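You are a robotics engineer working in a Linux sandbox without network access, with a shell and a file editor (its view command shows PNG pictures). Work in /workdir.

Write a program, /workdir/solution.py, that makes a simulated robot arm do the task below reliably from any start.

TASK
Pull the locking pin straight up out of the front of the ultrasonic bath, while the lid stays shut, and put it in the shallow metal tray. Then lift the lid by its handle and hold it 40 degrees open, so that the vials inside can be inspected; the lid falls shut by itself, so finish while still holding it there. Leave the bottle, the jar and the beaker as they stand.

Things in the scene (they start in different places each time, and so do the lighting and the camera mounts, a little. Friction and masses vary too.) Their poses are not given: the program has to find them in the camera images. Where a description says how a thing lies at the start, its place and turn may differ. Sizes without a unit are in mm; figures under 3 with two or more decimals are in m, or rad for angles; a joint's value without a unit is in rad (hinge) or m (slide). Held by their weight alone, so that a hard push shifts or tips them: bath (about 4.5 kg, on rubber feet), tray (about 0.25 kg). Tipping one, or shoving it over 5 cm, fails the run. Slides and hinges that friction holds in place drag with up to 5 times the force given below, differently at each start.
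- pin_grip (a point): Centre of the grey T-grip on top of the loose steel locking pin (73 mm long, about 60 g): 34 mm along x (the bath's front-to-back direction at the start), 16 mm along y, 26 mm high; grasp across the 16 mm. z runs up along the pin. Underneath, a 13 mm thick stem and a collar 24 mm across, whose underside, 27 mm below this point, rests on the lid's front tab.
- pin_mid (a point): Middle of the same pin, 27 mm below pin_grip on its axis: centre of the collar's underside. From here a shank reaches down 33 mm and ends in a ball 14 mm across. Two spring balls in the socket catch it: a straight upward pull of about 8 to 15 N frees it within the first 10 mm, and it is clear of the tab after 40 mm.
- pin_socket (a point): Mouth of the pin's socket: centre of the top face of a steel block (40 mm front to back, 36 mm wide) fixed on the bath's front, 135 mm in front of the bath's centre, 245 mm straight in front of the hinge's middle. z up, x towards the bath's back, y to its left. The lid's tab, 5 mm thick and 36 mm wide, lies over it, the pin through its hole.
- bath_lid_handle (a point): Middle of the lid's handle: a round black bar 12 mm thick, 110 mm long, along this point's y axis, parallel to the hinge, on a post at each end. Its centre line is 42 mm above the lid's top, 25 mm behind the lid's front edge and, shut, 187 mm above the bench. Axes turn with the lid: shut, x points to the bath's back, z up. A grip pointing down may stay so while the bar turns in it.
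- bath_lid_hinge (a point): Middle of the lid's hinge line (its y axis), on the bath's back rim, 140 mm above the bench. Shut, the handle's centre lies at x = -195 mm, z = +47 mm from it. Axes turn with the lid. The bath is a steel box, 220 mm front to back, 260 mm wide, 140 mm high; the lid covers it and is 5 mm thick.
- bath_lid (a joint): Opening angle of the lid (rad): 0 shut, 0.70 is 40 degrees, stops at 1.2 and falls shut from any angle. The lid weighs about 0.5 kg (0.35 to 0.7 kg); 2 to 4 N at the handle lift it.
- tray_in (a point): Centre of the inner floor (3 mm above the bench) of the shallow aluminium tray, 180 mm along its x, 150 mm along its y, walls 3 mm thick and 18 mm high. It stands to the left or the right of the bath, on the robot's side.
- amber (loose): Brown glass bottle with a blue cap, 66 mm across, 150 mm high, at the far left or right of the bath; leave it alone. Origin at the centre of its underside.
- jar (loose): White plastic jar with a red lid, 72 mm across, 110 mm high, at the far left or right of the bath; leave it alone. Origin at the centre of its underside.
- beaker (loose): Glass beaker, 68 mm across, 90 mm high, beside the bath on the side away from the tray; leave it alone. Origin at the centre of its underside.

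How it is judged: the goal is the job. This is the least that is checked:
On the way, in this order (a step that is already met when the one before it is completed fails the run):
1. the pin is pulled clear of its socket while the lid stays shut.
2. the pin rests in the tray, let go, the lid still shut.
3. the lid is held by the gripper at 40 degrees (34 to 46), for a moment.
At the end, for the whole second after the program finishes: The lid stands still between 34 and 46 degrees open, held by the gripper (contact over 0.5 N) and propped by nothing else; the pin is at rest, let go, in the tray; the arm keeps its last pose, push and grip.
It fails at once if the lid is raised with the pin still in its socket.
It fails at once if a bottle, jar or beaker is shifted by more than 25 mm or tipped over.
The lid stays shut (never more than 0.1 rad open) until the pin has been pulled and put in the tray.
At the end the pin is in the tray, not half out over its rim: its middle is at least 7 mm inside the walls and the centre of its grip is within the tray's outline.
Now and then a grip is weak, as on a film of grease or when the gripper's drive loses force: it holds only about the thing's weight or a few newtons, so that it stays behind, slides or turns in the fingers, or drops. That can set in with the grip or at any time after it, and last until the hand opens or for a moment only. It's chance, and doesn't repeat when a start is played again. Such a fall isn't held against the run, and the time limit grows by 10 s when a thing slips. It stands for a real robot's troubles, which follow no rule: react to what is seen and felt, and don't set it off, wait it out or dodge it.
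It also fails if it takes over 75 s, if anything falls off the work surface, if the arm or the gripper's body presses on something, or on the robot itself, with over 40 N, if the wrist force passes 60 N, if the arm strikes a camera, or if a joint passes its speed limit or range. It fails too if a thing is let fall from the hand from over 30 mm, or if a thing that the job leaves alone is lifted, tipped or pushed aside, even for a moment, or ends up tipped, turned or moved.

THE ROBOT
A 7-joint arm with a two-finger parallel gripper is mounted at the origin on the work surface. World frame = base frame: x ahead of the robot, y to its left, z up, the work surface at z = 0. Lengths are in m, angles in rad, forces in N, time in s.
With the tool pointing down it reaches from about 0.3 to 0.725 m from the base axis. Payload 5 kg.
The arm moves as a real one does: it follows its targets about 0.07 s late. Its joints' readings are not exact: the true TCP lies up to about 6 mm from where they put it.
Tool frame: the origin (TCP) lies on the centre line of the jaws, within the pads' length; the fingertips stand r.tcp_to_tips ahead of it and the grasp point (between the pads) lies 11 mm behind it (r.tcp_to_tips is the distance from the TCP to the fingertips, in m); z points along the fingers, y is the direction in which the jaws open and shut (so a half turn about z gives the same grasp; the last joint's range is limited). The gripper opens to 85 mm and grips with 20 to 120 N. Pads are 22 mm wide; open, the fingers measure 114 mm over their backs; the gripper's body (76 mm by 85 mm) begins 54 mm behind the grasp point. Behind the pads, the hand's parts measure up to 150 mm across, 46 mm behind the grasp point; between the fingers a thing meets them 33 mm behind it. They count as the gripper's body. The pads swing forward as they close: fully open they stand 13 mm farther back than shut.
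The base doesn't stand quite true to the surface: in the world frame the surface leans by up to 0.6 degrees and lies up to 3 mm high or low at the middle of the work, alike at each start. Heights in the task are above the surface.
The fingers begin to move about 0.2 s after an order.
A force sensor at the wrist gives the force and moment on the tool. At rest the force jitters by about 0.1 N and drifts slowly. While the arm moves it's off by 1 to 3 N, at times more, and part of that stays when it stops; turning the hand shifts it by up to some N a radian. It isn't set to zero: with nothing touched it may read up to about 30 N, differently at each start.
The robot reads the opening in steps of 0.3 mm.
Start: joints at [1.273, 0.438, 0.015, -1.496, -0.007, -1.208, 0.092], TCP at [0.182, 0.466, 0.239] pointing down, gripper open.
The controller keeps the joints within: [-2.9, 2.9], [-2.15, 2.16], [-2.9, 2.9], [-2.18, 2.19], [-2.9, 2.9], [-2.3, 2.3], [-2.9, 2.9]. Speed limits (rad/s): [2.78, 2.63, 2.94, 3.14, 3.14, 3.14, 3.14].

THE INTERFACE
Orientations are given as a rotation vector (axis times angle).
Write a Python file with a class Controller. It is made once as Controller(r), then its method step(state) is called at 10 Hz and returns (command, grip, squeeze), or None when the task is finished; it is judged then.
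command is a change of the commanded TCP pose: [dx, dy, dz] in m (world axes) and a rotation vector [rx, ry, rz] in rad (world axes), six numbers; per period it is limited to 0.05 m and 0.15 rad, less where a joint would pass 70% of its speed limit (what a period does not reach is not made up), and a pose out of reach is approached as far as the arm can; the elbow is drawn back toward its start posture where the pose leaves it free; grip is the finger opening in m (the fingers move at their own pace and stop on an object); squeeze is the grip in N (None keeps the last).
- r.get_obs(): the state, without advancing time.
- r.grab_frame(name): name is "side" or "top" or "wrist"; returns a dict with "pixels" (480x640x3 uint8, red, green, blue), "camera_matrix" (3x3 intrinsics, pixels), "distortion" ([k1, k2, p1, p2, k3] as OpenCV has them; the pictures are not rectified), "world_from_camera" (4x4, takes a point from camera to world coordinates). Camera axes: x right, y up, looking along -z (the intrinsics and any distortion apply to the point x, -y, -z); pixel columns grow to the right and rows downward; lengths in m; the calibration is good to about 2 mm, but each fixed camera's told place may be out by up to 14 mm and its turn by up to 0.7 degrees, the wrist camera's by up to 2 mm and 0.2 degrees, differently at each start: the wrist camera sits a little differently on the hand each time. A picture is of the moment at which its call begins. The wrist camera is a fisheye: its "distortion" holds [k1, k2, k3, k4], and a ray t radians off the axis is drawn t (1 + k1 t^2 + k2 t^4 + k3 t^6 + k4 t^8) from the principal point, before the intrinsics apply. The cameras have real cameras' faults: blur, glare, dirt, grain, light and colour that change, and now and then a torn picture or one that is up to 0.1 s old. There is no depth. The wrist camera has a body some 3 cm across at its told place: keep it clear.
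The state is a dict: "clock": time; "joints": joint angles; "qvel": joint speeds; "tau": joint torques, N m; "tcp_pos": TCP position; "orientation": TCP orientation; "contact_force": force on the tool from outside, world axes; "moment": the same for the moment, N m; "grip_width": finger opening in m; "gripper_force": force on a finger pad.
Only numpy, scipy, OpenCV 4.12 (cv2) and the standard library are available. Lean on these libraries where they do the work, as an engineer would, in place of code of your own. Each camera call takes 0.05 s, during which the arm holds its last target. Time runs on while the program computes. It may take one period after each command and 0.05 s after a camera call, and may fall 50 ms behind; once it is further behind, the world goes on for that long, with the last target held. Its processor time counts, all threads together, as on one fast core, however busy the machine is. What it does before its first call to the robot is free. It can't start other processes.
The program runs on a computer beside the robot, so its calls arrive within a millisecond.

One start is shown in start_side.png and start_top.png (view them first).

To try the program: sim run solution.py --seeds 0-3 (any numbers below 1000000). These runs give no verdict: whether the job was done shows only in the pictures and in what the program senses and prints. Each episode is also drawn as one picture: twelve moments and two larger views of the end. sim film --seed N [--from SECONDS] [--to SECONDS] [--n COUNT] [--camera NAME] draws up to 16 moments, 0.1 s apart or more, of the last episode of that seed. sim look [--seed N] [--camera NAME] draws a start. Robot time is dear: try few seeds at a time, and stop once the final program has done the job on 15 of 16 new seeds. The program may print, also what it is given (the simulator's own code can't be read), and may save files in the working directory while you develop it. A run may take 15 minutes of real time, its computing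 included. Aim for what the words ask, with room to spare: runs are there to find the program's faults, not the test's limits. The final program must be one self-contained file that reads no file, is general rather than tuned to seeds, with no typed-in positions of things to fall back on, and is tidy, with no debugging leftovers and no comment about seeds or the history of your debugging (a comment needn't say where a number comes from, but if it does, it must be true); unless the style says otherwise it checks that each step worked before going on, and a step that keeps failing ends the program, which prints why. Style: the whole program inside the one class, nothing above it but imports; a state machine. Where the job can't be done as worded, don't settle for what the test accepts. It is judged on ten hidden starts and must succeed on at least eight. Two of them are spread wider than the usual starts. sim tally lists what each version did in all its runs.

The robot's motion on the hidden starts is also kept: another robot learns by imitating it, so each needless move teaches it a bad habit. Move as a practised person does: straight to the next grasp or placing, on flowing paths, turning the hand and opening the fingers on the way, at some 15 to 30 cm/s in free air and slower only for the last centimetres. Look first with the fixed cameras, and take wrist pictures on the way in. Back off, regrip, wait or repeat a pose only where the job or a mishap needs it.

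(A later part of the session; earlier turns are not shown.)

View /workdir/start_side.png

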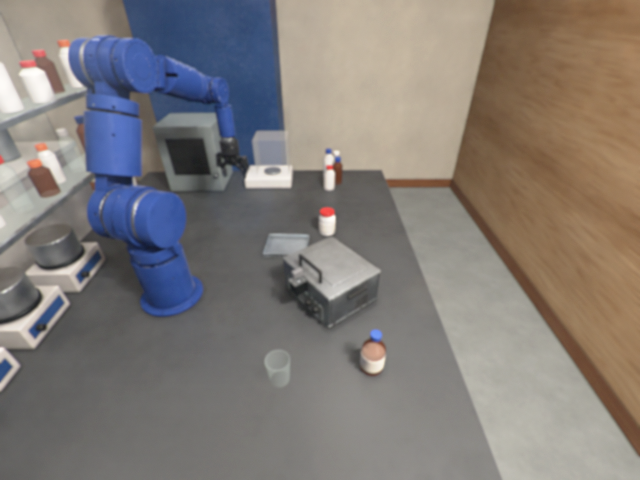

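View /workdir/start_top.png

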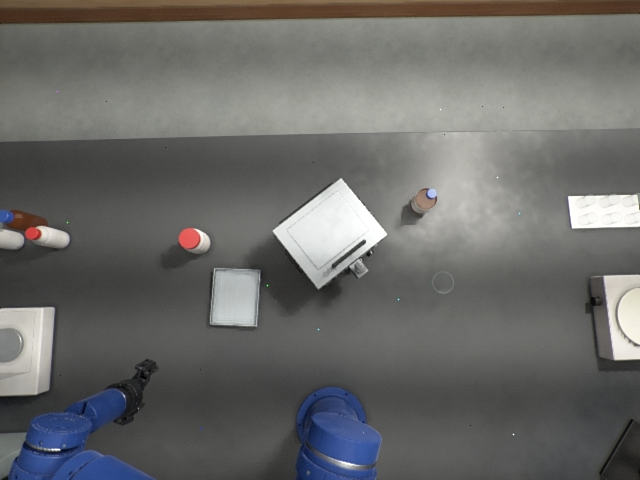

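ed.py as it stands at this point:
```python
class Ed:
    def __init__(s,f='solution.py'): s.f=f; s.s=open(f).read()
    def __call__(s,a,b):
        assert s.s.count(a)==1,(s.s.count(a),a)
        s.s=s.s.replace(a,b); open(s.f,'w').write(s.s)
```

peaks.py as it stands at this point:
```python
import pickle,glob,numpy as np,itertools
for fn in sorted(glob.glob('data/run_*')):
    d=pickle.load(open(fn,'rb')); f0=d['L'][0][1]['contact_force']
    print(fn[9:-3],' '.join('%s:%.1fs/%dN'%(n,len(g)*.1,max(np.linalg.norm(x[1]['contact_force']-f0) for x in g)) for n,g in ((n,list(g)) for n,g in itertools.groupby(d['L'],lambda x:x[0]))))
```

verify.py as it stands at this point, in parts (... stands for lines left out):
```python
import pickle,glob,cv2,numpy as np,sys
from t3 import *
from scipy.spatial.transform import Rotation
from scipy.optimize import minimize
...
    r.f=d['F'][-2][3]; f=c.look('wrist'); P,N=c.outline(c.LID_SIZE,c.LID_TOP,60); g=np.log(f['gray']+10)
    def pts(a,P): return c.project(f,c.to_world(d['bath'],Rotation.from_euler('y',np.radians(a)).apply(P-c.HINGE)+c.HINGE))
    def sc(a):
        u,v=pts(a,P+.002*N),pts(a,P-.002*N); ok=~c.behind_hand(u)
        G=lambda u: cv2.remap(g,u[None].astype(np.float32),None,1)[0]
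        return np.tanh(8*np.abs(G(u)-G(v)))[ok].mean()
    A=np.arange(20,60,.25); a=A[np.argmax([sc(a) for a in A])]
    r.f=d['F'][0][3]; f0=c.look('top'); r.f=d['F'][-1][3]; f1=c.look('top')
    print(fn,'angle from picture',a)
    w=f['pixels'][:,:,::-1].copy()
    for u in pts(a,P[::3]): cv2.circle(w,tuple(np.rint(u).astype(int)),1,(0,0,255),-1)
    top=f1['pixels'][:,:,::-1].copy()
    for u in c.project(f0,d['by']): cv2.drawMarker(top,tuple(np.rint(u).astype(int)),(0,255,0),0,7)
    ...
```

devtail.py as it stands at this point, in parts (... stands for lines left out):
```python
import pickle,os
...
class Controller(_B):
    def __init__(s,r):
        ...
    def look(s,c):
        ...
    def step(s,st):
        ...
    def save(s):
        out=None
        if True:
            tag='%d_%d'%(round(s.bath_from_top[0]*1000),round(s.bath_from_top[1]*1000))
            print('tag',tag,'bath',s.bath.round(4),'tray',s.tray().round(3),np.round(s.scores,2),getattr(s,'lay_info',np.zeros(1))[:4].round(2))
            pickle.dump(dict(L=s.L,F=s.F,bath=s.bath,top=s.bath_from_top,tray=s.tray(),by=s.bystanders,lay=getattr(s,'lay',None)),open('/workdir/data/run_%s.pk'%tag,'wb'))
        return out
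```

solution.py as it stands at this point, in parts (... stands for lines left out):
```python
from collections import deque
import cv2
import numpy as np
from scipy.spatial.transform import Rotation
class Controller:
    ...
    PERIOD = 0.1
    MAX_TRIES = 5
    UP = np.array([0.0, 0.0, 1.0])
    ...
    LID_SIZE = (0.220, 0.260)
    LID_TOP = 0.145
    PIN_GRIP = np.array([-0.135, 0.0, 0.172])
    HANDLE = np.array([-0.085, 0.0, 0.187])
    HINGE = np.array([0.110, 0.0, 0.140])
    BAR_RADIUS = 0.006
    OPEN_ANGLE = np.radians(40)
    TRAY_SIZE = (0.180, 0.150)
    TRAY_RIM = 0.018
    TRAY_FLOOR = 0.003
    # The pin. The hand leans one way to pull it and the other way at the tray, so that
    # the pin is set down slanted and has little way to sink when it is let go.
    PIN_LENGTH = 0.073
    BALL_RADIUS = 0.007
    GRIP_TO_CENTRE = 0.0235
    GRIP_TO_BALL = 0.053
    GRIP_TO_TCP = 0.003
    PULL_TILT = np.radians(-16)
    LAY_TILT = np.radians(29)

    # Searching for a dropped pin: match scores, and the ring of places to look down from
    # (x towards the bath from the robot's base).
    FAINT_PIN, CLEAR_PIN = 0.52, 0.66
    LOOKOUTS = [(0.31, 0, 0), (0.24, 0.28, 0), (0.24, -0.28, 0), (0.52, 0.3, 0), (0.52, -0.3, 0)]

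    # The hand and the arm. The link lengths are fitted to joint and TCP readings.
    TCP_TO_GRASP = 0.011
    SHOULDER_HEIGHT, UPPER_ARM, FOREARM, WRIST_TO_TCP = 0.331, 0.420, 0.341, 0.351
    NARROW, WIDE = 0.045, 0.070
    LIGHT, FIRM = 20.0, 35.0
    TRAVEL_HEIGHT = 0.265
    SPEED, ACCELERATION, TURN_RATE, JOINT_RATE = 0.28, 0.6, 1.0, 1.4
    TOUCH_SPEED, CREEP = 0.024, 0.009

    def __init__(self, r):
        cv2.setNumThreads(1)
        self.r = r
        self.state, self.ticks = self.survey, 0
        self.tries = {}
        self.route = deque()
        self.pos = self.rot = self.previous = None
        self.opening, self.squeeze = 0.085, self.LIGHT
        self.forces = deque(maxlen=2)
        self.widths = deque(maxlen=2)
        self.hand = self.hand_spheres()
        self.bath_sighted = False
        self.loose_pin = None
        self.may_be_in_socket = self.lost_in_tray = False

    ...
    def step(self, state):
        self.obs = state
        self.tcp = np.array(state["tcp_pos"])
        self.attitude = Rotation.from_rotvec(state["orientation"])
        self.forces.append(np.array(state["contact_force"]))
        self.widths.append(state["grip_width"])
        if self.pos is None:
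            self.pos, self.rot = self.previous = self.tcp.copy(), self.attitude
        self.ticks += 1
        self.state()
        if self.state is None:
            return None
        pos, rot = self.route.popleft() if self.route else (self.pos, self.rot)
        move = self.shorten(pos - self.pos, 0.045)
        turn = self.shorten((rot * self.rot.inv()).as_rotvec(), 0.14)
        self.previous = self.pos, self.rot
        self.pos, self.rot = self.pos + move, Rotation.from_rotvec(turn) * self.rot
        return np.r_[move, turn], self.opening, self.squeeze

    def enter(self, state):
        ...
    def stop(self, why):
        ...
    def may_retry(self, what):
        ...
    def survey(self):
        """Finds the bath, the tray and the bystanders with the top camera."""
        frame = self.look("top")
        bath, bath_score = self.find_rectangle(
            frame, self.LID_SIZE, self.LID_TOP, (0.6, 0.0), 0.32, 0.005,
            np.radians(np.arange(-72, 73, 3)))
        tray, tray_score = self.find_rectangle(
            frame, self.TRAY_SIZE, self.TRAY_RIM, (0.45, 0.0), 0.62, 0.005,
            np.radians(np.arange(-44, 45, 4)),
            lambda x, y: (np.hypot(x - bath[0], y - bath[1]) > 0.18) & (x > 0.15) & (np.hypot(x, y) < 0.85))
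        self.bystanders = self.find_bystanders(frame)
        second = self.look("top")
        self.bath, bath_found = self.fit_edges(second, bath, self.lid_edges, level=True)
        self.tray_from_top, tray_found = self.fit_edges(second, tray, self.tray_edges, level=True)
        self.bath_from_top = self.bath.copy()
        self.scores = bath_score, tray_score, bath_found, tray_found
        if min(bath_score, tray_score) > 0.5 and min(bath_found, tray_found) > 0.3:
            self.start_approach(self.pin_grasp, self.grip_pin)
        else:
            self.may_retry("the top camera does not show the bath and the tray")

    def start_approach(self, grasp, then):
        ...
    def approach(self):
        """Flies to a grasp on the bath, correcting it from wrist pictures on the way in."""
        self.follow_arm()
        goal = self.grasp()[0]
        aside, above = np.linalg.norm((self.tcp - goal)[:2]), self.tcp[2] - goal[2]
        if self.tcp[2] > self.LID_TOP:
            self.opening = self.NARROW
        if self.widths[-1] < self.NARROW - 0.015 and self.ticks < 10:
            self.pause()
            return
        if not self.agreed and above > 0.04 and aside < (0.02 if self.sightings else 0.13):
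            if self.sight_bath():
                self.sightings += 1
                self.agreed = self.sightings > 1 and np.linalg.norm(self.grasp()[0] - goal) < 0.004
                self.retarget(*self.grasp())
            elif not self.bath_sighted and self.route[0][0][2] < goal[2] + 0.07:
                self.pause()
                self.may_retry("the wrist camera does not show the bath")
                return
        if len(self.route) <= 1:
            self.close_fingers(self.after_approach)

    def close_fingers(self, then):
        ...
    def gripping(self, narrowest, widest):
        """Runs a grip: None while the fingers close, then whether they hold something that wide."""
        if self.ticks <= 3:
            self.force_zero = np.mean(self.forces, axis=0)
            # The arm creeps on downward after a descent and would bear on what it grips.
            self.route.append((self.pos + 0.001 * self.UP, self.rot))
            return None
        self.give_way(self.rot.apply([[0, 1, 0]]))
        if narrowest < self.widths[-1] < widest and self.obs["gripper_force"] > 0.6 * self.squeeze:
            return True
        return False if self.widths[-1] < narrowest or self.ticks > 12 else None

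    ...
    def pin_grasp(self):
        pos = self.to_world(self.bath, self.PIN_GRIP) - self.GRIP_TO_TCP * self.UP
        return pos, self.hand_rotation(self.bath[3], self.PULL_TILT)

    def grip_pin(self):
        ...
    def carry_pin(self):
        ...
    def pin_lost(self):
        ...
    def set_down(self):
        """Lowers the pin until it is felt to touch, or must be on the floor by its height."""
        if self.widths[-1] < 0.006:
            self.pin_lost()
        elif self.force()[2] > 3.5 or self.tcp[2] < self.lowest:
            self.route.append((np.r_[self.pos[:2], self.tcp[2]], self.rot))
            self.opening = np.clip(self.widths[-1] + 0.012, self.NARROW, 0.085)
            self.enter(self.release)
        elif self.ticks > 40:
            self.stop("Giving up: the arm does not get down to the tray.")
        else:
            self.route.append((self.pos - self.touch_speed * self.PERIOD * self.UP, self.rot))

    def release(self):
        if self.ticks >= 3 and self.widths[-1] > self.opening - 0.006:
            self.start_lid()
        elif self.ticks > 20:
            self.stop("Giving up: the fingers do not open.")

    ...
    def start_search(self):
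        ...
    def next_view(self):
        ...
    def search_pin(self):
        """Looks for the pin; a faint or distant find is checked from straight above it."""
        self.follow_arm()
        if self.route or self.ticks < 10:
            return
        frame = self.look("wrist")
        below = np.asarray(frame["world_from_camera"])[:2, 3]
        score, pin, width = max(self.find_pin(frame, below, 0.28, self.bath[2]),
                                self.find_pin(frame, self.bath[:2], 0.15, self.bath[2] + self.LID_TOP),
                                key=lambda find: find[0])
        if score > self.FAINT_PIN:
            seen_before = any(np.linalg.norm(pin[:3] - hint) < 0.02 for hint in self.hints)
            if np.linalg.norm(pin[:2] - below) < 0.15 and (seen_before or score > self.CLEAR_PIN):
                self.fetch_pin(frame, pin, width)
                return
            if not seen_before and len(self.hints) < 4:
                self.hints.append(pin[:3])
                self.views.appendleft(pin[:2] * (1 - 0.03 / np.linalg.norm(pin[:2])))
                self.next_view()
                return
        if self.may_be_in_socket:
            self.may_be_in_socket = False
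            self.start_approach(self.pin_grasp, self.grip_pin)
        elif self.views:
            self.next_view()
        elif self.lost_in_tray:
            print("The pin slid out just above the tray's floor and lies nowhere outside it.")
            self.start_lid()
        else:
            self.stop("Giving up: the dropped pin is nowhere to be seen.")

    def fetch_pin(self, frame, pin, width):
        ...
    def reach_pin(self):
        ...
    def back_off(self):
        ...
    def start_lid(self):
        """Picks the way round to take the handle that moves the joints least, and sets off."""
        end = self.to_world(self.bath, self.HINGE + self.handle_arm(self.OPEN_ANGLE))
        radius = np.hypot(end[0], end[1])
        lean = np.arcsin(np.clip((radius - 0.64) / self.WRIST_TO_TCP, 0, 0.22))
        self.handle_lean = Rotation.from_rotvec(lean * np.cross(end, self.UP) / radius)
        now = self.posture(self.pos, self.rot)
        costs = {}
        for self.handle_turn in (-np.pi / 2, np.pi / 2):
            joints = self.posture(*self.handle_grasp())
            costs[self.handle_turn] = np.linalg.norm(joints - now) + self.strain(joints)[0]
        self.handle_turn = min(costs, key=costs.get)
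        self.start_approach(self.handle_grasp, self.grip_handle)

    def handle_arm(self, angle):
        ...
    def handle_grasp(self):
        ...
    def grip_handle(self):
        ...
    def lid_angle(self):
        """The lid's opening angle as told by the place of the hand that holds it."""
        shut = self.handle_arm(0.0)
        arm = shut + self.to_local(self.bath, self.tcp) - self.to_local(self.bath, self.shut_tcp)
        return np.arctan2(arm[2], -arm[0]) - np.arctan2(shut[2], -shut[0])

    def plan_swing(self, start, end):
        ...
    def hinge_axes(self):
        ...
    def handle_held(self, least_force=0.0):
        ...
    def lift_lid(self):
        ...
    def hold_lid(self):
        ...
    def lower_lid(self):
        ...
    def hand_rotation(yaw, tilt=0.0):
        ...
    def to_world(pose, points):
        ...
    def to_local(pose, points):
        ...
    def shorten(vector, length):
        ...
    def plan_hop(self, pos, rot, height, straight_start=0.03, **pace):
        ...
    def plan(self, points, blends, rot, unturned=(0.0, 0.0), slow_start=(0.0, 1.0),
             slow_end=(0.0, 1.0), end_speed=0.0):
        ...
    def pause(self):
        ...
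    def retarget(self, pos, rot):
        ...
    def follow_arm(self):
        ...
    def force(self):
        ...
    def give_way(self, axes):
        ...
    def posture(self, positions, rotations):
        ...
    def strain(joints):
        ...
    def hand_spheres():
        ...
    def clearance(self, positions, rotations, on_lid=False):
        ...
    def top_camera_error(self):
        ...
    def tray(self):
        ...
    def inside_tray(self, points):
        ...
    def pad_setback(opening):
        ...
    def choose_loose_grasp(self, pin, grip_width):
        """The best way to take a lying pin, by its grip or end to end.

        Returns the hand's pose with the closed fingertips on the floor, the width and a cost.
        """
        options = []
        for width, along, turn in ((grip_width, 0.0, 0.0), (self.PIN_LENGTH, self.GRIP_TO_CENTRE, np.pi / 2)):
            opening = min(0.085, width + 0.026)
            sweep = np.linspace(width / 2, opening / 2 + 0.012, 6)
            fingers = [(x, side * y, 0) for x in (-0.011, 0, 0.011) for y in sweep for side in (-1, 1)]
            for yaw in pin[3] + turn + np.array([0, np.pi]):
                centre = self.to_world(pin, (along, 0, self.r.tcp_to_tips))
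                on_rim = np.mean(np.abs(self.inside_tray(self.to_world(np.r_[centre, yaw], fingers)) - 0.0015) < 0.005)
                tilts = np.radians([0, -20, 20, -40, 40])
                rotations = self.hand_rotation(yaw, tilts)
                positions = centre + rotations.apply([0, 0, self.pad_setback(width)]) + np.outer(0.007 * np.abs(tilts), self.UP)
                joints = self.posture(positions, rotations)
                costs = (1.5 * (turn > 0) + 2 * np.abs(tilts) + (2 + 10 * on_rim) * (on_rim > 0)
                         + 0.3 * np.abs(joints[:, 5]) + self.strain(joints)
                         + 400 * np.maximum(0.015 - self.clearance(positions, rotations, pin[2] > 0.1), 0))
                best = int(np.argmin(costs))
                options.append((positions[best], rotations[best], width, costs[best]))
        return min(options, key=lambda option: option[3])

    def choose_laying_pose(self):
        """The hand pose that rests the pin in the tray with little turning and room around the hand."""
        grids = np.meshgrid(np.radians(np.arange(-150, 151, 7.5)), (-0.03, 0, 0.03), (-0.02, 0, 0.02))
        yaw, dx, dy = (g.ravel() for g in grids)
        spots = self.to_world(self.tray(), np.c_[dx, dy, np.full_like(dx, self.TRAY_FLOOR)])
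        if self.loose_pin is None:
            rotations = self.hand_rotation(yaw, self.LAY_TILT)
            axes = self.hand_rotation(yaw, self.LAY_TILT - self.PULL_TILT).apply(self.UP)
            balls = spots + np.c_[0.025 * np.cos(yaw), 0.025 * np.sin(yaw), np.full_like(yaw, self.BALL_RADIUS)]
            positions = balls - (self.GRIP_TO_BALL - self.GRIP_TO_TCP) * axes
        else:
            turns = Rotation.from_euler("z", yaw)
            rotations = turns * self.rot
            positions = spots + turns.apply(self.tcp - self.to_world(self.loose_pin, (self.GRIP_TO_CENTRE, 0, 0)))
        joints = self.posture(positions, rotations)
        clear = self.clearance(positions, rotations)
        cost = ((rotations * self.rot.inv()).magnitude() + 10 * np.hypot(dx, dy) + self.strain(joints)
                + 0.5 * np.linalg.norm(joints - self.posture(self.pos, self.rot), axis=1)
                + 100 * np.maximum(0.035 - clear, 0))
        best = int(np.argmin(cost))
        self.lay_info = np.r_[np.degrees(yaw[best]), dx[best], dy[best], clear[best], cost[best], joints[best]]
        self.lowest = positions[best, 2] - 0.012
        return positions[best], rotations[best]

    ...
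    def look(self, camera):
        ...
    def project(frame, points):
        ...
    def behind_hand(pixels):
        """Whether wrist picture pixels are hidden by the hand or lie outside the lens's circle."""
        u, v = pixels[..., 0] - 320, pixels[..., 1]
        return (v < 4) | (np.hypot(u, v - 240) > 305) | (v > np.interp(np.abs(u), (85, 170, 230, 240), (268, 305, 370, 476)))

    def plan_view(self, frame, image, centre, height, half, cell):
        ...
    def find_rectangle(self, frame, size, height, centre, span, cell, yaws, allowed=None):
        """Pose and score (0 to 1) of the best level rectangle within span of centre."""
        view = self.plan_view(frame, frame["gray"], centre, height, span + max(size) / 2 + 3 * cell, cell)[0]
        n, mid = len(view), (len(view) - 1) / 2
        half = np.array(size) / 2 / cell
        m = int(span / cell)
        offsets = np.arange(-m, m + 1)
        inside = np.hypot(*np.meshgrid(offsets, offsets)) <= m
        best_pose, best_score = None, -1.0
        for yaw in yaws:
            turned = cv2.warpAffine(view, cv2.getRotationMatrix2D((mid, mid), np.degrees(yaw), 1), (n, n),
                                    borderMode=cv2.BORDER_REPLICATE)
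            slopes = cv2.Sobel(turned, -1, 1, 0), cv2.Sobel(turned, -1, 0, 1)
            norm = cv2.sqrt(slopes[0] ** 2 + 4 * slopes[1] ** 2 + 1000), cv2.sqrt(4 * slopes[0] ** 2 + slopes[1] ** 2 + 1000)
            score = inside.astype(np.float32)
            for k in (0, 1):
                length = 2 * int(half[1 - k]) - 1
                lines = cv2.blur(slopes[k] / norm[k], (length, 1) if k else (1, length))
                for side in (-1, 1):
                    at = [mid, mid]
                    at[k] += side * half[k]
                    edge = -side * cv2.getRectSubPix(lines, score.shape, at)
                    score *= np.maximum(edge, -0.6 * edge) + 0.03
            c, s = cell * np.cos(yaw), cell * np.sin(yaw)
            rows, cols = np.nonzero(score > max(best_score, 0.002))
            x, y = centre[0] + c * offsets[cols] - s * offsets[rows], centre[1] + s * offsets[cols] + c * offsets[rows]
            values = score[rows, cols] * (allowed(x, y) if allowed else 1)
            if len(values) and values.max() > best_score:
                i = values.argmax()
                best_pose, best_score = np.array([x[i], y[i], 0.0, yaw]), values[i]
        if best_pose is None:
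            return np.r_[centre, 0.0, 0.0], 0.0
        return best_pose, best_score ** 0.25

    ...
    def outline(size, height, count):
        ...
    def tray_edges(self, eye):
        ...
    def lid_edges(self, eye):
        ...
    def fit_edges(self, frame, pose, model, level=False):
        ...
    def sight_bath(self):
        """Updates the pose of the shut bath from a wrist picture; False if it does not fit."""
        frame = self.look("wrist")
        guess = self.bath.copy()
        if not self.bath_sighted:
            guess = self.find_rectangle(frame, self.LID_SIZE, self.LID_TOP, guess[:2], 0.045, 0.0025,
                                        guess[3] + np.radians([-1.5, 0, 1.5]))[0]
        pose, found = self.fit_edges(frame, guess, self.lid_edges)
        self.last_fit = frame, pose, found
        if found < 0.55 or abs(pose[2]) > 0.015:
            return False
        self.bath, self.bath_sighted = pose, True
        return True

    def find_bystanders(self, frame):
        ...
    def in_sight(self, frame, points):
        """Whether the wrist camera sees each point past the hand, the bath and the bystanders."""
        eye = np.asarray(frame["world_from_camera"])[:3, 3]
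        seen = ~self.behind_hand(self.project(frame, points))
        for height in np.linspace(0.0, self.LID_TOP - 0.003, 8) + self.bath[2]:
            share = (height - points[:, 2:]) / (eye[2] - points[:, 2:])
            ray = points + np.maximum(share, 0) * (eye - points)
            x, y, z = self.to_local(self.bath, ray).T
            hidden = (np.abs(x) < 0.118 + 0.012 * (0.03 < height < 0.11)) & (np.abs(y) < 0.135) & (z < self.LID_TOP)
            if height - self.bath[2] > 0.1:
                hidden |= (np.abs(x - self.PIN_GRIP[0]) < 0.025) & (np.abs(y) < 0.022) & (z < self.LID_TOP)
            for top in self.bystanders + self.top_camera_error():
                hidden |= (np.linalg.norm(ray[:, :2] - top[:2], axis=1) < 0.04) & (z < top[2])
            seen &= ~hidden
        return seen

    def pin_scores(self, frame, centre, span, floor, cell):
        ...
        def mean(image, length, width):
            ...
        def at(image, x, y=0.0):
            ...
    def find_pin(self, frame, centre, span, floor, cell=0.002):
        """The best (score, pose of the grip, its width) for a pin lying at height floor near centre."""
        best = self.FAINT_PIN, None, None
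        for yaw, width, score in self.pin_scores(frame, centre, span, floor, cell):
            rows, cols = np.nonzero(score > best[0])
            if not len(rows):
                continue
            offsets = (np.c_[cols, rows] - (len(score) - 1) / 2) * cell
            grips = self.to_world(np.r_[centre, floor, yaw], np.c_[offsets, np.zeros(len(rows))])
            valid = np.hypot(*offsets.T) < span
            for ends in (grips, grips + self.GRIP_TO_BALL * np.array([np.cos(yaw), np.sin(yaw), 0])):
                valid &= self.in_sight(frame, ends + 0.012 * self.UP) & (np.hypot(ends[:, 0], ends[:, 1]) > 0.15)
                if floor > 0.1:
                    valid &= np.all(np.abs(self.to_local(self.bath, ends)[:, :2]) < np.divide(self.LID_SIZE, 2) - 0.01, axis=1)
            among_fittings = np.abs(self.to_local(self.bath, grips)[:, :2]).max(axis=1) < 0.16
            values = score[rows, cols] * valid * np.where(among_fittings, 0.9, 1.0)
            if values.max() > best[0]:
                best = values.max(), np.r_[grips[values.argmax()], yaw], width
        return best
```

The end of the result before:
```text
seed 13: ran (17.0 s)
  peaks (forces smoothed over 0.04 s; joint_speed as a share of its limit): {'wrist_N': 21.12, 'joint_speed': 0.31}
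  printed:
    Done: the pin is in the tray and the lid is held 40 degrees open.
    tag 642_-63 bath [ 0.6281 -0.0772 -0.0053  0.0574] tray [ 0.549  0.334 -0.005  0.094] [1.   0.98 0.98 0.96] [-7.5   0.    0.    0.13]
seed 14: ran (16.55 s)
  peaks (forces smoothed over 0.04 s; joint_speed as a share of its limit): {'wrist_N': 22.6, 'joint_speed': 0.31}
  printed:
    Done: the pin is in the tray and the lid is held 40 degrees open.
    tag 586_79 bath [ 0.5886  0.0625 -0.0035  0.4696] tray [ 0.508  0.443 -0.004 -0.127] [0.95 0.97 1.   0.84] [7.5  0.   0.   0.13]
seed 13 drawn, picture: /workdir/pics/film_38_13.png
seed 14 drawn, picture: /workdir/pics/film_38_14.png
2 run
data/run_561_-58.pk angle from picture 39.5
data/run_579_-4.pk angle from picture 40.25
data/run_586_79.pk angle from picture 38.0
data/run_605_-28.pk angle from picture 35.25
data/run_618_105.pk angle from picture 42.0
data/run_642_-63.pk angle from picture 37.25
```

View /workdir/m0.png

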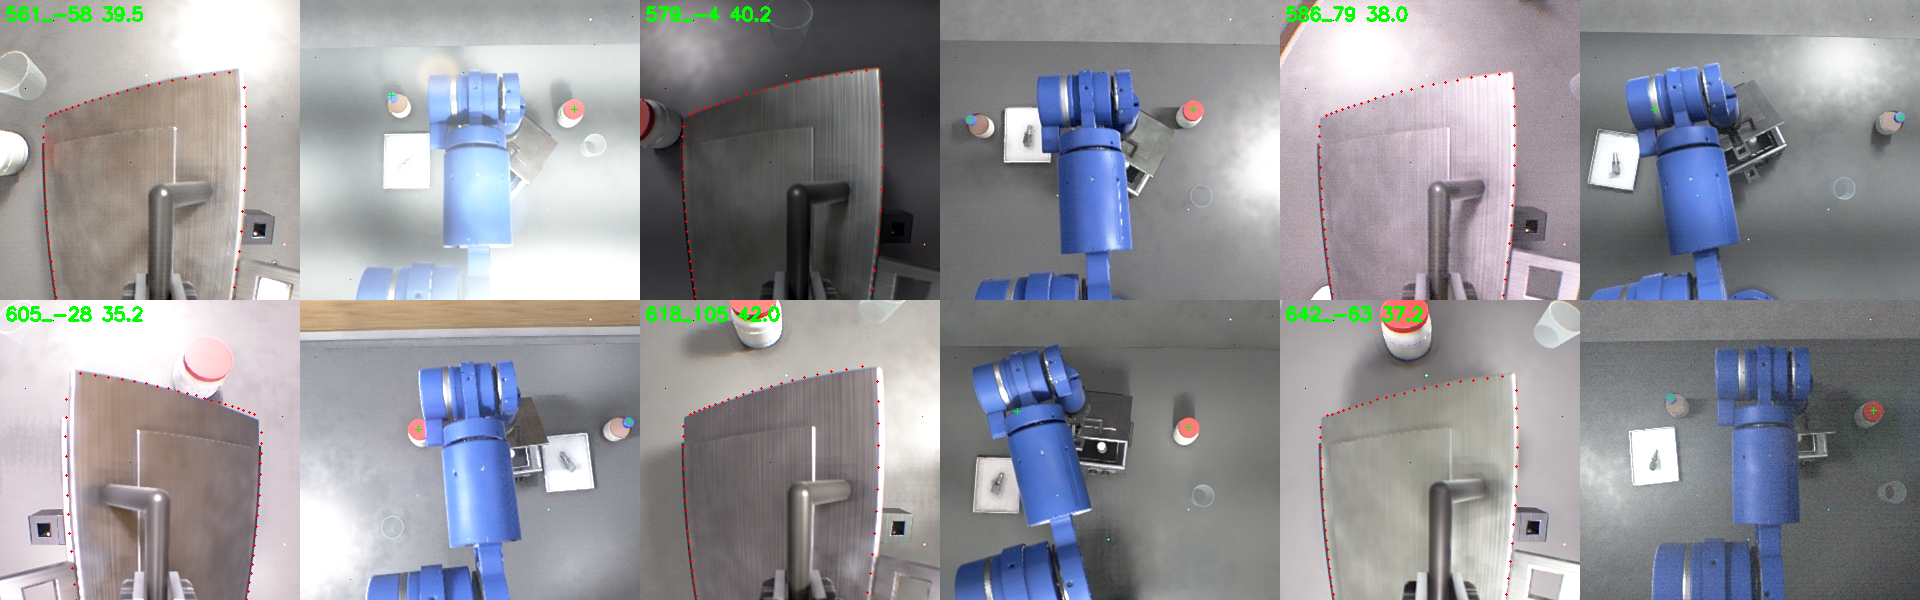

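```bash
cd /workdir; python3 - <<'E'
from ed import Ed
rep=Ed()
rep('''        return np.arctan2(arm[2], -arm[0]) - np.arctan2(shut[2], -shut[0])
''','''        # If the bar has slid along the pads, it lies where they cross its arc.
        fingers = self.to_local(np.r_[0, 0, 0, self.bath[3]], self.rot.apply(self.UP))
        steepness = fingers @ arm / np.linalg.norm(arm)
        if steepness < -0.5:
            arm += fingers * (np.linalg.norm(shut) - np.linalg.norm(arm)) / steepness
        return np.arctan2(arm[2], -arm[0]) - np.arctan2(shut[2], -shut[0])
''')
rep=Ed('verify.py')
rep("    def pts(","""    P=np.vstack([P[60:120:2],P[120:]]); N=np.vstack([N[60:120:2],N[120:]])
    def bar(a):
        h=c.to_world(d['bath'],c.HINGE+c.handle_arm(np.radians(a))); ey=c.to_world(np.r_[0,0,0,d['bath'][3]],[0,1,0]); n=np.cross(f['world_from_camera'][:3,3]-h,ey); n/=np.linalg.norm(n)
        B=h+np.outer(np.linspace(-.048,.048,40),ey); G=lambda k: cv2.remap(g,c.project(f,B+k*n)[None].astype(np.float32),None,1)[0]
        ok=c.project(f,B)[:,1]<262
        return sum(np.tanh(5*np.abs(G(s*.0067)-G(s*.0053)))[ok].mean() for s in (-1,1))
    def pts(""")
rep("[sc(a) for a in A]","[sc(a)+bar(a) for a in A]")
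E
cat > hook_lid.py <<'E'
def HOOK(s,st,name):
    if not hasattr(s,'k'): s.k=0
    if s.k==0 and name=='lift_lid' and s.ticks==10: s.k=1; s.opening=0.06; s.t0=st['clock']
    elif s.k==1 and st['clock']>s.t0+.45: 
        s.k=2
        if name!='approach': s.opening=0.0
    elif s.k==2 and name=='lift_lid' and s.ticks==15: s.k=3; s.opening=0.021
E
cat solution.py devtail.py hook_lid.py > dev.py; sim run dev.py --seeds 15,16; python3 peaks.py | grep lower;  python3 verify.py
```

```text
seed 15: ran (24.7 s)
  peaks (forces smoothed over 0.04 s; joint_speed as a share of its limit): {'wrist_N': 26.07, 'joint_speed': 0.38}
  printed:
    11.9 s: the handle slipped in the fingers.
    16.4 s: the handle slipped in the fingers.
    Done: the pin is in the tray and the lid is held 41 degrees open.
    tag 592_-7 bath [ 0.597  -0.0214 -0.0037 -0.5955] tray [ 0.432  0.334 -0.004  0.106] [1.   0.98 1.   0.98] [-37.5   0.    0.    0.2]
seed 16: ran (24.52 s, 0.07 s of it while the program computed)
  peaks (forces smoothed over 0.04 s; joint_speed as a share of its limit): {'wrist_N': 27.14, 'joint_speed': 0.41}
  printed:
    11.8 s: the handle slipped in the fingers.
    16.3 s: the handle slipped in the fingers.
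    Done: the pin is in the tray and the lid is held 41 degrees open.
    tag 543_106 bath [ 0.5524  0.1134 -0.004   0.4103] tray [ 0.436  0.354 -0.004  0.057] [0.97 0.97 1.   0.98] [-7.5   0.    0.    0.08]
seed 15 drawn, picture: /workdir/pics/film_40_15.png
seed 16 drawn, picture: /workdir/pics/film_40_16.png
2 run
543_106 survey:0.1s/0N approach:2.6s/3N grip_pin:0.5s/2N carry_pin:3.0s/8N set_down:0.4s/3N release:0.4s/13N approach:2.5s/3N grip_handle:0.5s/5N lift_lid:1.4s/18N lower_lid:0.8s/2N approach:1.2s/2N grip_handle:0.5s/15N lift_lid:1.8s/16N hold_lid:0.1s/2N lower_lid:1.9s/25N approach:1.2s/2N grip_handle:0.5s/7N lift_lid:1.8s/17N hold_lid:0.4s/8N post:1.0s/22N
592_-7 survey:0.1s/0N approach:2.8s/3N grip_pin:0.5s/7N carry_pin:2.8s/14N set_down:0.5s/11N release:0.4s/14N approach:2.7s/3N grip_handle:0.5s/26N lift_lid:1.4s/20N lower_lid:0.8s/1N approach:1.2s/2N grip_handle:0.5s/10N lift_lid:1.8s/17N hold_lid:0.1s/2N lower_lid:1.9s/20N approach:1.2s/2N grip_handle:0.5s/5N lift_lid:1.8s/17N hold_lid:0.4s/7N post:1.0s/13N
data/run_543_106.pk angle from picture 40.75
data/run_561_-58.pk angle from picture 40.5
data/run_579_-4.pk angle from picture 40.5
data/run_586_79.pk angle from picture 38.0
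data/run_592_-7.pk angle from picture 41.25
data/run_605_-28.pk angle from picture 38.0
data/run_618_105.pk angle from picture 40.75
data/run_642_-63.pk angle from picture 38.25
```

```bash
cd /workdir; python3 - <<'E'
from ed import Ed
rep=Ed()
rep("        self.scores = bath_score, tray_score, bath_found, tray_found\n","")
rep("        self.lay_info = np.r_[np.degrees(yaw[best]), dx[best], dy[best], clear[best], cost[best], joints[best]]\n","")
rep('''        guess = self.bath.copy()
        if not self.bath_sighted:
            guess = self.find_rectangle(frame, self.LID_SIZE, self.LID_TOP, guess[:2], 0.045, 0.0025,
                                        guess[3] + np.radians([-1.5, 0, 1.5]))[0]
        pose, found = self.fit_edges(frame, guess, self.lid_edges)
        self.last_fit = frame, pose, found
        if found < 0.55 or''','''        pose, found = self.fit_edges(frame, self.bath, self.lid_edges) if self.bath_sighted else (None, -1.0)
        if found < 0.65:
            guess = self.find_rectangle(frame, self.LID_SIZE, self.LID_TOP, self.bath[:2], 0.045, 0.0025,
                                        self.bath[3] + np.radians([-1.5, 0, 1.5]))[0]
            pose, found = max((pose, found), self.fit_edges(frame, guess, self.lid_edges), key=lambda fit: fit[1])
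        if found < 0.52 or''')
rep('''    PULL_TILT = np.radians(-16)
    LAY_TILT = np.radians(29)
''','''    PULL_LEAN = np.radians(16)
    LAY_SLANT = np.radians(45)
''')
rep('''        return pos, self.hand_rotation(self.bath[3], self.PULL_TILT)
''','''        return pos, self.hand_rotation(self.bath[3], -self.pull_lean())

    def pull_lean(self):
        """The hand leans over the lid to pull the pin, as far as the arm's reach allows."""
        radius = np.linalg.norm(self.to_world(self.bath, self.PIN_GRIP)[:2])
        return np.clip((self.EASY_REACH - radius) / self.WRIST_TO_TCP, 0, self.PULL_LEAN)
''')
rep("self.hand_rotation(yaw, self.LAY_TILT)","self.hand_rotation(yaw, self.LAY_SLANT - self.pull_lean())")
rep("self.LAY_TILT - self.PULL_TILT","self.LAY_SLANT")
rep("    TRAVEL_HEIGHT = 0.265\n","    EASY_REACH = 0.64\n    TRAVEL_HEIGHT = 0.265\n")
rep("lean = np.arcsin(np.clip((radius - 0.64) / self.WRIST_TO_TCP, 0, 0.22))","lean = np.clip((radius - self.EASY_REACH) / self.WRIST_TO_TCP, 0, 0.22)")
rep('''        costs = {}
        for self.handle_turn in (-np.pi / 2, np.pi / 2):
            joints = self.posture(*self.handle_grasp())
            costs[self.handle_turn] = np.linalg.norm(joints - now) + self.strain(joints)[0]
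        self.handle_turn = min(costs, key=costs.get)
''','''        turns = np.array([-np.pi / 2, np.pi / 2])
        joints = self.posture(self.to_world(self.bath, self.HANDLE),
                              self.handle_lean * self.hand_rotation(self.bath[3] + turns))
        self.handle_turn = turns[np.argmin(np.linalg.norm(joints - now, axis=1) + self.strain(joints))]
''')
rep('''            self.route.append((np.r_[self.pos[:2], self.tcp[2]], self.rot))
''','''            self.touched_down = self.force()[2] > 3.5
            self.route.append((np.r_[self.pos[:2], self.tcp[2]], self.rot))
''')
rep('''        if self.ticks >= 3 and self.widths[-1] > self.opening - 0.006:
            self.start_lid()
        elif self.ticks > 20:
            self.stop("Giving up: the fingers do not open.")
''','''        """Lets go. A pin that was not felt to touch the tray is then looked for."""
        if self.ticks < 3 or self.widths[-1] < self.opening - 0.006:
            if self.ticks > 20:
                self.stop("Giving up: the fingers do not open.")
        elif self.touched_down:
            self.start_lid()
        elif self.may_retry("the pin was not felt to touch the tray"):
            self.may_be_in_socket, self.lost_in_tray = False, True
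            self.start_search()
''')
rep("The pin slid out just above the tray's floor and lies nowhere outside it.","The pin left the hand just above the tray's floor and lies nowhere outside it.")
rep("self.widths = deque(maxlen=2)\n","")
rep("                self.hand =","        self.hand =")
rep('self.widths.append(state["grip_width"])','self.width = state["grip_width"]')
rep.s=rep.s.replace("self.widths[-1]","self.width")
rep('''        return (v < 4) | (np.hypot(u, v - 240) > 305) | (v > np.interp(np.abs(u), (85, 170, 230, 240), (268, 305, 370, 476)))
''','''        hand_top = np.interp(np.abs(u), (85, 170, 230, 240), (268, 305, 370, 476))
        return (v < 4) | (v > hand_top) | (np.hypot(u, v - 240) > 305)
''')
rep('''            norm = cv2.sqrt(slopes[0] ** 2 + 4 * slopes[1] ** 2 + 1000), cv2.sqrt(4 * slopes[0] ** 2 + slopes[1] ** 2 + 1000)
''','')
rep('''                lines = cv2.blur(slopes[k] / norm[k],''','''                norm = cv2.sqrt(slopes[k] ** 2 + 4 * slopes[1 - k] ** 2 + 1000)
                lines = cv2.blur(slopes[k] / norm,''')
rep('''            c, s = cell * np.cos(yaw), cell * np.sin(yaw)
''','')
rep('''            x, y = centre[0] + c * offsets[cols] - s * offsets[rows], centre[1] + s * offsets[cols] + c * offsets[rows]
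''','''            shifts = cell * np.c_[offsets[cols], offsets[rows], np.zeros(len(rows))]
            x, y, _ = self.to_world(np.r_[centre, 0, yaw], shifts).T
''')
rep('''            hidden = (np.abs(x) < 0.118 + 0.012 * (0.03 < height < 0.11)) & (np.abs(y) < 0.135) & (z < self.LID_TOP)
''','''            knobs = 0.012 * (0.03 < height < 0.11)
            hidden = (np.abs(x) < 0.118 + knobs) & (np.abs(y) < 0.135) & (z < self.LID_TOP)
''')
rep('''                    valid &= np.all(np.abs(self.to_local(self.bath, ends)[:, :2]) < np.divide(self.LID_SIZE, 2) - 0.01, axis=1)
''','''                    from_middle = np.abs(self.to_local(self.bath, ends)[:, :2])
                    valid &= np.all(from_middle < np.divide(self.LID_SIZE, 2) - 0.01, axis=1)
''')
rep('''                positions = centre + rotations.apply([0, 0, self.pad_setback(width)]) + np.outer(0.007 * np.abs(tilts), self.UP)
''','''                positions = centre + rotations.apply([0, 0, self.pad_setback(width)])
                positions[:, 2] += 0.007 * np.abs(tilts)
''')
rep("    NARROW, WIDE = 0.045, 0.070\n    LIGHT, FIRM = 20.0, 35.0\n","    NARROW, WIDE = 0.045, 0.070  # openings\n    LIGHT, FIRM = 20.0, 35.0  # squeezes\n")
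Ed('devtail.py')(",np.round(s.scores,2),getattr(s,'lay_info',np.zeros(1))[:4].round(2))",")")
E
awk 'length>120' solution.py; sed -n 1,440p solution.py
```

```text
from collections import deque

import cv2
import numpy as np
from scipy.spatial.transform import Rotation


class Controller:
    """Pulls the bath's locking pin, lays it in the tray, then holds the lid open.

    A state machine: each state is a method that runs once a period and may enter another.

        survey > approach > grip_pin > carry_pin > set_down > release
               > approach > grip_handle > lift_lid > hold_lid

    After a slip: approach again, search_pin > reach_pin (> back_off) > grip_pin, or lower_lid.
    States plan routes (one hand pose a period), which step() plays back.
    The pose of a thing is (x, y, z, yaw), where z is the height of what it stands on.
    """

    PERIOD = 0.1
    MAX_TRIES = 5
    UP = np.array([0.0, 0.0, 1.0])

    # The bath, in its own frame (from its centre; x to the back, y to the left).
    LID_SIZE = (0.220, 0.260)
    LID_TOP = 0.145
    PIN_GRIP = np.array([-0.135, 0.0, 0.172])
    HANDLE = np.array([-0.085, 0.0, 0.187])
    HINGE = np.array([0.110, 0.0, 0.140])
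    BAR_RADIUS = 0.006
    OPEN_ANGLE = np.radians(40)

    TRAY_SIZE = (0.180, 0.150)
    TRAY_RIM = 0.018
    TRAY_FLOOR = 0.003

    # The pin. The hand leans one way to pull it and the other way at the tray, so that
    # the pin is set down slanted and has little way to sink when it is let go.
    PIN_LENGTH = 0.073
    BALL_RADIUS = 0.007
    GRIP_TO_CENTRE = 0.0235
    GRIP_TO_BALL = 0.053
    GRIP_TO_TCP = 0.003
    PULL_LEAN = np.radians(16)
    LAY_SLANT = np.radians(45)

    # Searching for a dropped pin: match scores, and the ring of places to look down from
    # (x towards the bath from the robot's base).
    FAINT_PIN, CLEAR_PIN = 0.52, 0.66
    LOOKOUTS = [(0.31, 0, 0), (0.24, 0.28, 0), (0.24, -0.28, 0), (0.52, 0.3, 0), (0.52, -0.3, 0)]

    # The hand and the arm. The link lengths are fitted to joint and TCP readings.
    TCP_TO_GRASP = 0.011
    SHOULDER_HEIGHT, UPPER_ARM, FOREARM, WRIST_TO_TCP = 0.331, 0.420, 0.341, 0.351
    NARROW, WIDE = 0.045, 0.070  # openings
    LIGHT, FIRM = 20.0, 35.0  # squeezes
    EASY_REACH = 0.64
    TRAVEL_HEIGHT = 0.265
    SPEED, ACCELERATION, TURN_RATE, JOINT_RATE = 0.28, 0.6, 1.0, 1.4
    TOUCH_SPEED, CREEP = 0.024, 0.009

    def __init__(self, r):
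        cv2.setNumThreads(1)
        self.r = r
        self.state, self.ticks = self.survey, 0
        self.tries = {}
        self.route = deque()
        self.pos = self.rot = self.previous = None
        self.opening, self.squeeze = 0.085, self.LIGHT
        self.forces = deque(maxlen=2)
        self.hand = self.hand_spheres()
        self.bath_sighted = False
        self.loose_pin = None
        self.may_be_in_socket = self.lost_in_tray = False

    # ------------------------------------------------------------------ state machine

    def step(self, state):
        self.obs = state
        self.tcp = np.array(state["tcp_pos"])
        self.attitude = Rotation.from_rotvec(state["orientation"])
        self.forces.append(np.array(state["contact_force"]))
        self.width = state["grip_width"]
        if self.pos is None:
            self.pos, self.rot = self.previous = self.tcp.copy(), self.attitude
        self.ticks += 1
        self.state()
        if self.state is None:
            return None
        pos, rot = self.route.popleft() if self.route else (self.pos, self.rot)
        move = self.shorten(pos - self.pos, 0.045)
        turn = self.shorten((rot * self.rot.inv()).as_rotvec(), 0.14)
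        self.previous = self.pos, self.rot
        self.pos, self.rot = self.pos + move, Rotation.from_rotvec(turn) * self.rot
        return np.r_[move, turn], self.opening, self.squeeze

    def enter(self, state):
        self.state, self.ticks = state, 0

    def stop(self, why):
        print(why)
        self.state = None

    def may_retry(self, what):
        """Counts a failure; ends the program if that step keeps failing."""
        self.tries[what] = self.tries.get(what, 0) + 1
        if self.tries[what] >= self.MAX_TRIES:
            self.stop(f"Giving up: {what}, {self.MAX_TRIES} times.")
            return False
        print(f"{self.obs['clock']:.1f} s: {what}.")
        return True

    # ------------------------------------------------------------------ states: getting there

    def survey(self):
        """Finds the bath, the tray and the bystanders with the top camera."""
        frame = self.look("top")
        bath, bath_score = self.find_rectangle(
            frame, self.LID_SIZE, self.LID_TOP, (0.6, 0.0), 0.32, 0.005,
            np.radians(np.arange(-72, 73, 3)))
        tray, tray_score = self.find_rectangle(
            frame, self.TRAY_SIZE, self.TRAY_RIM, (0.45, 0.0), 0.62, 0.005,
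            np.radians(np.arange(-44, 45, 4)),
            lambda x, y: (np.hypot(x - bath[0], y - bath[1]) > 0.18) & (x > 0.15) & (np.hypot(x, y) < 0.85))
        self.bystanders = self.find_bystanders(frame)
        second = self.look("top")
        self.bath, bath_found = self.fit_edges(second, bath, self.lid_edges, level=True)
        self.tray_from_top, tray_found = self.fit_edges(second, tray, self.tray_edges, level=True)
        self.bath_from_top = self.bath.copy()
        if min(bath_score, tray_score) > 0.5 and min(bath_found, tray_found) > 0.3:
            self.start_approach(self.pin_grasp, self.grip_pin)
        else:
            self.may_retry("the top camera does not show the bath and the tray")

    def start_approach(self, grasp, then):
        self.grasp, self.after_approach = grasp, then
        self.sightings, self.agreed = 0, False
        self.opening = max(self.opening, self.NARROW)
        pos, rot = grasp()
        height = self.TRAVEL_HEIGHT + 0.01
        if np.linalg.norm((self.pos - pos)[:2]) < 0.1:
            height = max(self.pos[2], pos[2] + 0.045)
        self.plan_hop(pos, rot, height, slow_end=(0.018, 0.07))
        self.enter(self.approach)

    def approach(self):
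        """Flies to a grasp on the bath, correcting it from wrist pictures on the way in."""
        self.follow_arm()
        goal = self.grasp()[0]
        aside, above = np.linalg.norm((self.tcp - goal)[:2]), self.tcp[2] - goal[2]
        if self.tcp[2] > self.LID_TOP:
            self.opening = self.NARROW
        if self.width < self.NARROW - 0.015 and self.ticks < 10:
            self.pause()
            return
        if not self.agreed and above > 0.04 and aside < (0.02 if self.sightings else 0.13):
            if self.sight_bath():
                self.sightings += 1
                self.agreed = self.sightings > 1 and np.linalg.norm(self.grasp()[0] - goal) < 0.004
                self.retarget(*self.grasp())
            elif not self.bath_sighted and self.route[0][0][2] < goal[2] + 0.07:
                self.pause()
                self.may_retry("the wrist camera does not show the bath")
                return
        if len(self.route) <= 1:
            self.close_fingers(self.after_approach)

    def close_fingers(self, then):
        self.opening, self.squeeze = 0.0, self.LIGHT
        self.enter(then)

    def gripping(self, narrowest, widest):
        """Runs a grip: None while the fingers close, then whether they hold something that wide."""
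        if self.ticks <= 3:
            self.force_zero = np.mean(self.forces, axis=0)
            # The arm creeps on downward after a descent and would bear on what it grips.
            self.route.append((self.pos + 0.001 * self.UP, self.rot))
            return None
        self.give_way(self.rot.apply([[0, 1, 0]]))
        if narrowest < self.width < widest and self.obs["gripper_force"] > 0.6 * self.squeeze:
            return True
        return False if self.width < narrowest or self.ticks > 12 else None

    # ------------------------------------------------------------------ states: the pin

    def pin_grasp(self):
        pos = self.to_world(self.bath, self.PIN_GRIP) - self.GRIP_TO_TCP * self.UP
        return pos, self.hand_rotation(self.bath[3], -self.pull_lean())

    def pull_lean(self):
        """The hand leans over the lid to pull the pin, as far as the arm's reach allows."""
        radius = np.linalg.norm(self.to_world(self.bath, self.PIN_GRIP)[:2])
        return np.clip((self.EASY_REACH - radius) / self.WRIST_TO_TCP, 0, self.PULL_LEAN)

    def grip_pin(self):
        held = self.gripping(0.009, 0.028 if self.loose_pin is None else max(0.04, self.loose_width + 0.005))
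        if held:
            self.pulled_from, self.lifted = self.tcp[2], False
            # A slanted pin pivots on touching down; a lying one meets the floor stiffly.
            self.squeeze, self.touch_speed = ((self.FIRM, self.TOUCH_SPEED) if self.loose_pin is None
                                              else (self.LIGHT, self.CREEP))
            self.lay_pos, rot = self.choose_laying_pose()
            self.plan_hop(self.lay_pos + 0.010 * self.UP, rot, self.TRAVEL_HEIGHT, straight_start=0.068,
                          slow_start=(0.010, 0.05), slow_end=(0.015, 0.07), end_speed=self.touch_speed)
            self.enter(self.carry_pin)
        elif held is not None and self.may_retry("the fingers did not get hold of the pin"):
            if self.loose_pin is None and self.width > 0.009:
                self.start_approach(self.pin_grasp, self.grip_pin)
            else:
                self.start_search()

    def carry_pin(self):
        """Pulls the pin straight up and takes it to just above the tray's floor."""
        self.lifted = self.lifted or self.tcp[2] > self.pulled_from + 0.04 or self.ticks > 15
        if self.width < 0.006:
            self.pin_lost()
        elif not self.lifted:
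            self.give_way(self.rot.apply([[0, 1, 0]]))
        elif len(self.route) > 6:
            self.follow_arm()
            self.force_zero = np.mean(self.forces, axis=0)
        elif self.force()[2] > 8 or not self.route:
            self.route.clear()
            self.enter(self.set_down)
            self.set_down()

    def pin_lost(self):
        if not self.may_retry("the pin slipped from the fingers"):
            return
        over_socket = self.loose_pin is None and np.linalg.norm((self.tcp - self.pin_grasp()[0])[:2]) < 0.02
        if over_socket and self.tcp[2] < self.pulled_from + 0.062:  # the ball never left the tab
            self.start_approach(self.pin_grasp, self.grip_pin)
        else:
            self.may_be_in_socket = over_socket
            self.lost_in_tray = np.linalg.norm(self.tcp - self.lay_pos) < 0.05
            self.start_search()

    def set_down(self):
        """Lowers the pin until it is felt to touch, or must be on the floor by its height."""
        if self.width < 0.006:
            self.pin_lost()
        elif self.force()[2] > 3.5 or self.tcp[2] < self.lowest:
            self.touched_down = self.force()[2] > 3.5
            self.route.append((np.r_[self.pos[:2], self.tcp[2]], self.rot))
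            self.opening = np.clip(self.width + 0.012, self.NARROW, 0.085)
            self.enter(self.release)
        elif self.ticks > 40:
            self.stop("Giving up: the arm does not get down to the tray.")
        else:
            self.route.append((self.pos - self.touch_speed * self.PERIOD * self.UP, self.rot))

    def release(self):
        """Lets go. A pin that was not felt to touch the tray is then looked for."""
        if self.ticks < 3 or self.width < self.opening - 0.006:
            if self.ticks > 20:
                self.stop("Giving up: the fingers do not open.")
        elif self.touched_down:
            self.start_lid()
        elif self.may_retry("the pin was not felt to touch the tray"):
            self.may_be_in_socket, self.lost_in_tray = False, True
            self.start_search()

    # ------------------------------------------------------------------ states: a dropped pin

    def start_search(self):
        """Lists places to look down from: where the pin was lost, then all round the bath."""
        here = self.pos[:2] * (1 - 0.05 / np.linalg.norm(self.pos[:2]))
        around = self.to_world(np.r_[0, 0, 0, np.arctan2(self.bath[1], self.bath[0])], self.LOOKOUTS)[:, :2]
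        self.views = deque([here, *sorted(around, key=lambda view: np.linalg.norm(view - here))])
        self.hints = []
        self.next_view()

    def next_view(self):
        view = self.views.popleft()
        view = view * np.clip(np.linalg.norm(view), 0.31, 0.66) / np.linalg.norm(view)
        self.opening = self.WIDE
        self.plan_hop(np.r_[view, self.TRAVEL_HEIGHT], self.hand_rotation(np.arctan2(view[1], view[0])),
                      self.TRAVEL_HEIGHT)
        self.route.extend([self.route[-1]] * 3)
        self.enter(self.search_pin)

    def search_pin(self):
        """Looks for the pin; a faint or distant find is checked from straight above it."""
        self.follow_arm()
        if self.route or self.ticks < 10:
            return
        frame = self.look("wrist")
        below = np.asarray(frame["world_from_camera"])[:2, 3]
        score, pin, width = max(self.find_pin(frame, below, 0.28, self.bath[2]),
                                self.find_pin(frame, self.bath[:2], 0.15, self.bath[2] + self.LID_TOP),
                                key=lambda find: find[0])
        if score > self.FAINT_PIN:
            seen_before = any(np.linalg.norm(pin[:3] - hint) < 0.02 for hint in self.hints)
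            if np.linalg.norm(pin[:2] - below) < 0.15 and (seen_before or score > self.CLEAR_PIN):
                self.fetch_pin(frame, pin, width)
                return
            if not seen_before and len(self.hints) < 4:
                self.hints.append(pin[:3])
                self.views.appendleft(pin[:2] * (1 - 0.03 / np.linalg.norm(pin[:2])))
                self.next_view()
                return
        if self.may_be_in_socket:
            self.may_be_in_socket = False
            self.start_approach(self.pin_grasp, self.grip_pin)
        elif self.views:
            self.next_view()
        elif self.lost_in_tray:
            print("The pin left the hand just above the tray's floor and lies nowhere outside it.")
            self.start_lid()
        else:
            self.stop("Giving up: the dropped pin is nowhere to be seen.")

    def fetch_pin(self, frame, pin, width):
        """Goes on to the lid if the pin lies well inside the tray; else sets off to pick it up."""
        tray, found = self.fit_edges(frame, self.tray(), self.tray_edges, level=True)
        if found > 0.6:
            self.tray_from_top += tray - self.tray()
        grip_mid_ball = self.to_world(pin, np.outer((0, 0.027, self.GRIP_TO_BALL), (1, 0, 0)))
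        if pin[2] < 0.1 and np.all(self.inside_tray(grip_mid_ball) > (0.008, 0.013, 0.005)):
            print("The pin has landed in the tray.")
            self.start_lid()
            return
        self.loose_pin = pin
        pos, rot, self.loose_width, cost = self.choose_loose_grasp(pin, width)
        if cost > 15:
            self.stop("Giving up: the pin lies where the hand cannot take it.")
            return
        self.opening = min(0.085, self.loose_width + 0.026)
        self.lowest = pos[2] + (-0.008 if self.loose_width == self.PIN_LENGTH else 0.007)
        self.plan_hop(pos + 0.024 * self.UP, rot, self.pos[2], slow_end=(0.02, 0.05), end_speed=self.CREEP)
        self.enter(self.reach_pin)

    def reach_pin(self):
        """Creeps down round the pin until the fingertips are low enough or touch."""
        if len(self.route) > 5:
            self.follow_arm()
            self.force_zero = np.mean(self.forces, axis=0)
            return
        if self.force()[2] > (8 if self.route else 4):
            self.lowest = self.tcp[2] + self.pad_setback(self.opening) - self.pad_setback(self.loose_width)
            self.route = deque([(np.r_[self.pos[:2], self.lowest + 0.002], self.rot)])
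            self.enter(self.back_off)
        elif self.tcp[2] < self.lowest or self.ticks > 90:
            self.close_fingers(self.grip_pin)
        elif not self.route:
            self.route.append((self.pos - self.CREEP * self.PERIOD * self.UP, self.rot))

    def back_off(self):
        """Rises by as much as the pads swing forward in closing."""
        if self.tcp[2] > self.lowest - 0.001 or self.ticks > 10:
            self.close_fingers(self.grip_pin)
        elif self.ticks > 2:
            self.route.append((self.pos + 0.0005 * self.UP, self.rot))

    # ------------------------------------------------------------------ states: the lid

    def start_lid(self):
        """Picks the way round to take the handle that moves the joints least, and sets off."""
        end = self.to_world(self.bath, self.HINGE + self.handle_arm(self.OPEN_ANGLE))
        radius = np.hypot(end[0], end[1])
        lean = np.clip((radius - self.EASY_REACH) / self.WRIST_TO_TCP, 0, 0.22)
        self.handle_lean = Rotation.from_rotvec(lean * np.cross(end, self.UP) / radius)
        now = self.posture(self.pos, self.rot)
        turns = np.array([-np.pi / 2, np.pi / 2])
        joints = self.posture(self.to_world(self.bath, self.HANDLE),
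                              self.handle_lean * self.hand_rotation(self.bath[3] + turns))
        self.handle_turn = turns[np.argmin(np.linalg.norm(joints - now, axis=1) + self.strain(joints))]
        self.start_approach(self.handle_grasp, self.grip_handle)

    def handle_arm(self, angle):
        """From the hinge to the handle, in the bath's frame, with the lid open by angle."""
        return Rotation.from_euler("y", angle).apply(self.HANDLE - self.HINGE)

    def handle_grasp(self):
        rot = self.handle_lean * self.hand_rotation(self.bath[3] + self.handle_turn)
        return self.to_world(self.bath, self.HANDLE) + rot.apply([0, 0, self.TCP_TO_GRASP]), rot

    def grip_handle(self):
        held = self.gripping(0.008, 0.016)
        if held:
            self.shut_tcp = self.tcp.copy()
            self.plan_swing(0.0, self.OPEN_ANGLE)
            self.enter(self.lift_lid)
        elif held is not None and self.may_retry("the fingers did not get hold of the handle"):
            self.start_approach(self.handle_grasp, self.grip_handle)

    def lid_angle(self):
        """The lid's opening angle as told by the place of the hand that holds it."""
        shut = self.handle_arm(0.0)
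        arm = shut + self.to_local(self.bath, self.tcp) - self.to_local(self.bath, self.shut_tcp)
        # If the bar has slid along the pads, it lies where they cross its arc.
        fingers = self.to_local(np.r_[0, 0, 0, self.bath[3]], self.rot.apply(self.UP))
        steepness = fingers @ arm / np.linalg.norm(arm)
        if steepness < -0.5:
            arm += fingers * (np.linalg.norm(shut) - np.linalg.norm(arm)) / steepness
        return np.arctan2(arm[2], -arm[0]) - np.arctan2(shut[2], -shut[0])

    def plan_swing(self, start, end):
        """Sets a route along the handle's arc."""
        u = np.linspace(0, 1, 5 + int(22 * abs(end - start)))[1:]
        arms = self.handle_arm(start + (end - start) * u * u * (3 - 2 * u)) - self.handle_arm(start)
        self.route = deque((p, self.rot) for p in self.to_world(np.r_[self.pos, self.bath[3]], arms))

    def hinge_axes(self):
        """The two directions in which a force loads the hinge instead of turning the lid."""
        arm = self.handle_arm(self.lid_angle())
        return self.to_world(np.r_[0, 0, 0, self.bath[3]], [arm / np.linalg.norm(arm), (0, 1, 0)])

    def handle_held(self, least_force=0.0):
        """Checks the grip on the handle, and starts the recovery if it has failed."""
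        if 0.007 < self.width < 0.018 and self.obs["gripper_force"] >= least_force:
            return True
        if self.may_retry("the handle slipped in the fingers"):
            if self.width <= 0.007:
                self.start_approach(self.handle_grasp, self.grip_handle)
            else:
                self.plan_swing(self.lid_angle(), 0.0)
                self.enter(self.lower_lid)
        return False

    def lift_lid(self):
        if self.handle_held():
            self.give_way(self.hinge_axes())
            if len(self.route) == 1:
                self.calm = 0
                self.enter(self.hold_lid)

    def hold_lid(self):
        """Finishes once the lid is held at rest at the right angle with the hinge unstrained."""
        if not self.handle_held():
            return
        axes = self.hinge_axes()
        self.give_way(axes)
        self.calm = self.calm + 1 if np.linalg.norm(axes @ self.force()) < 10 else 0
        if self.calm < 4 and self.ticks < 12:
            return
        if not self.handle_held(least_force=0.3 * self.squeeze):
            return
        angle = self.lid_angle()
```

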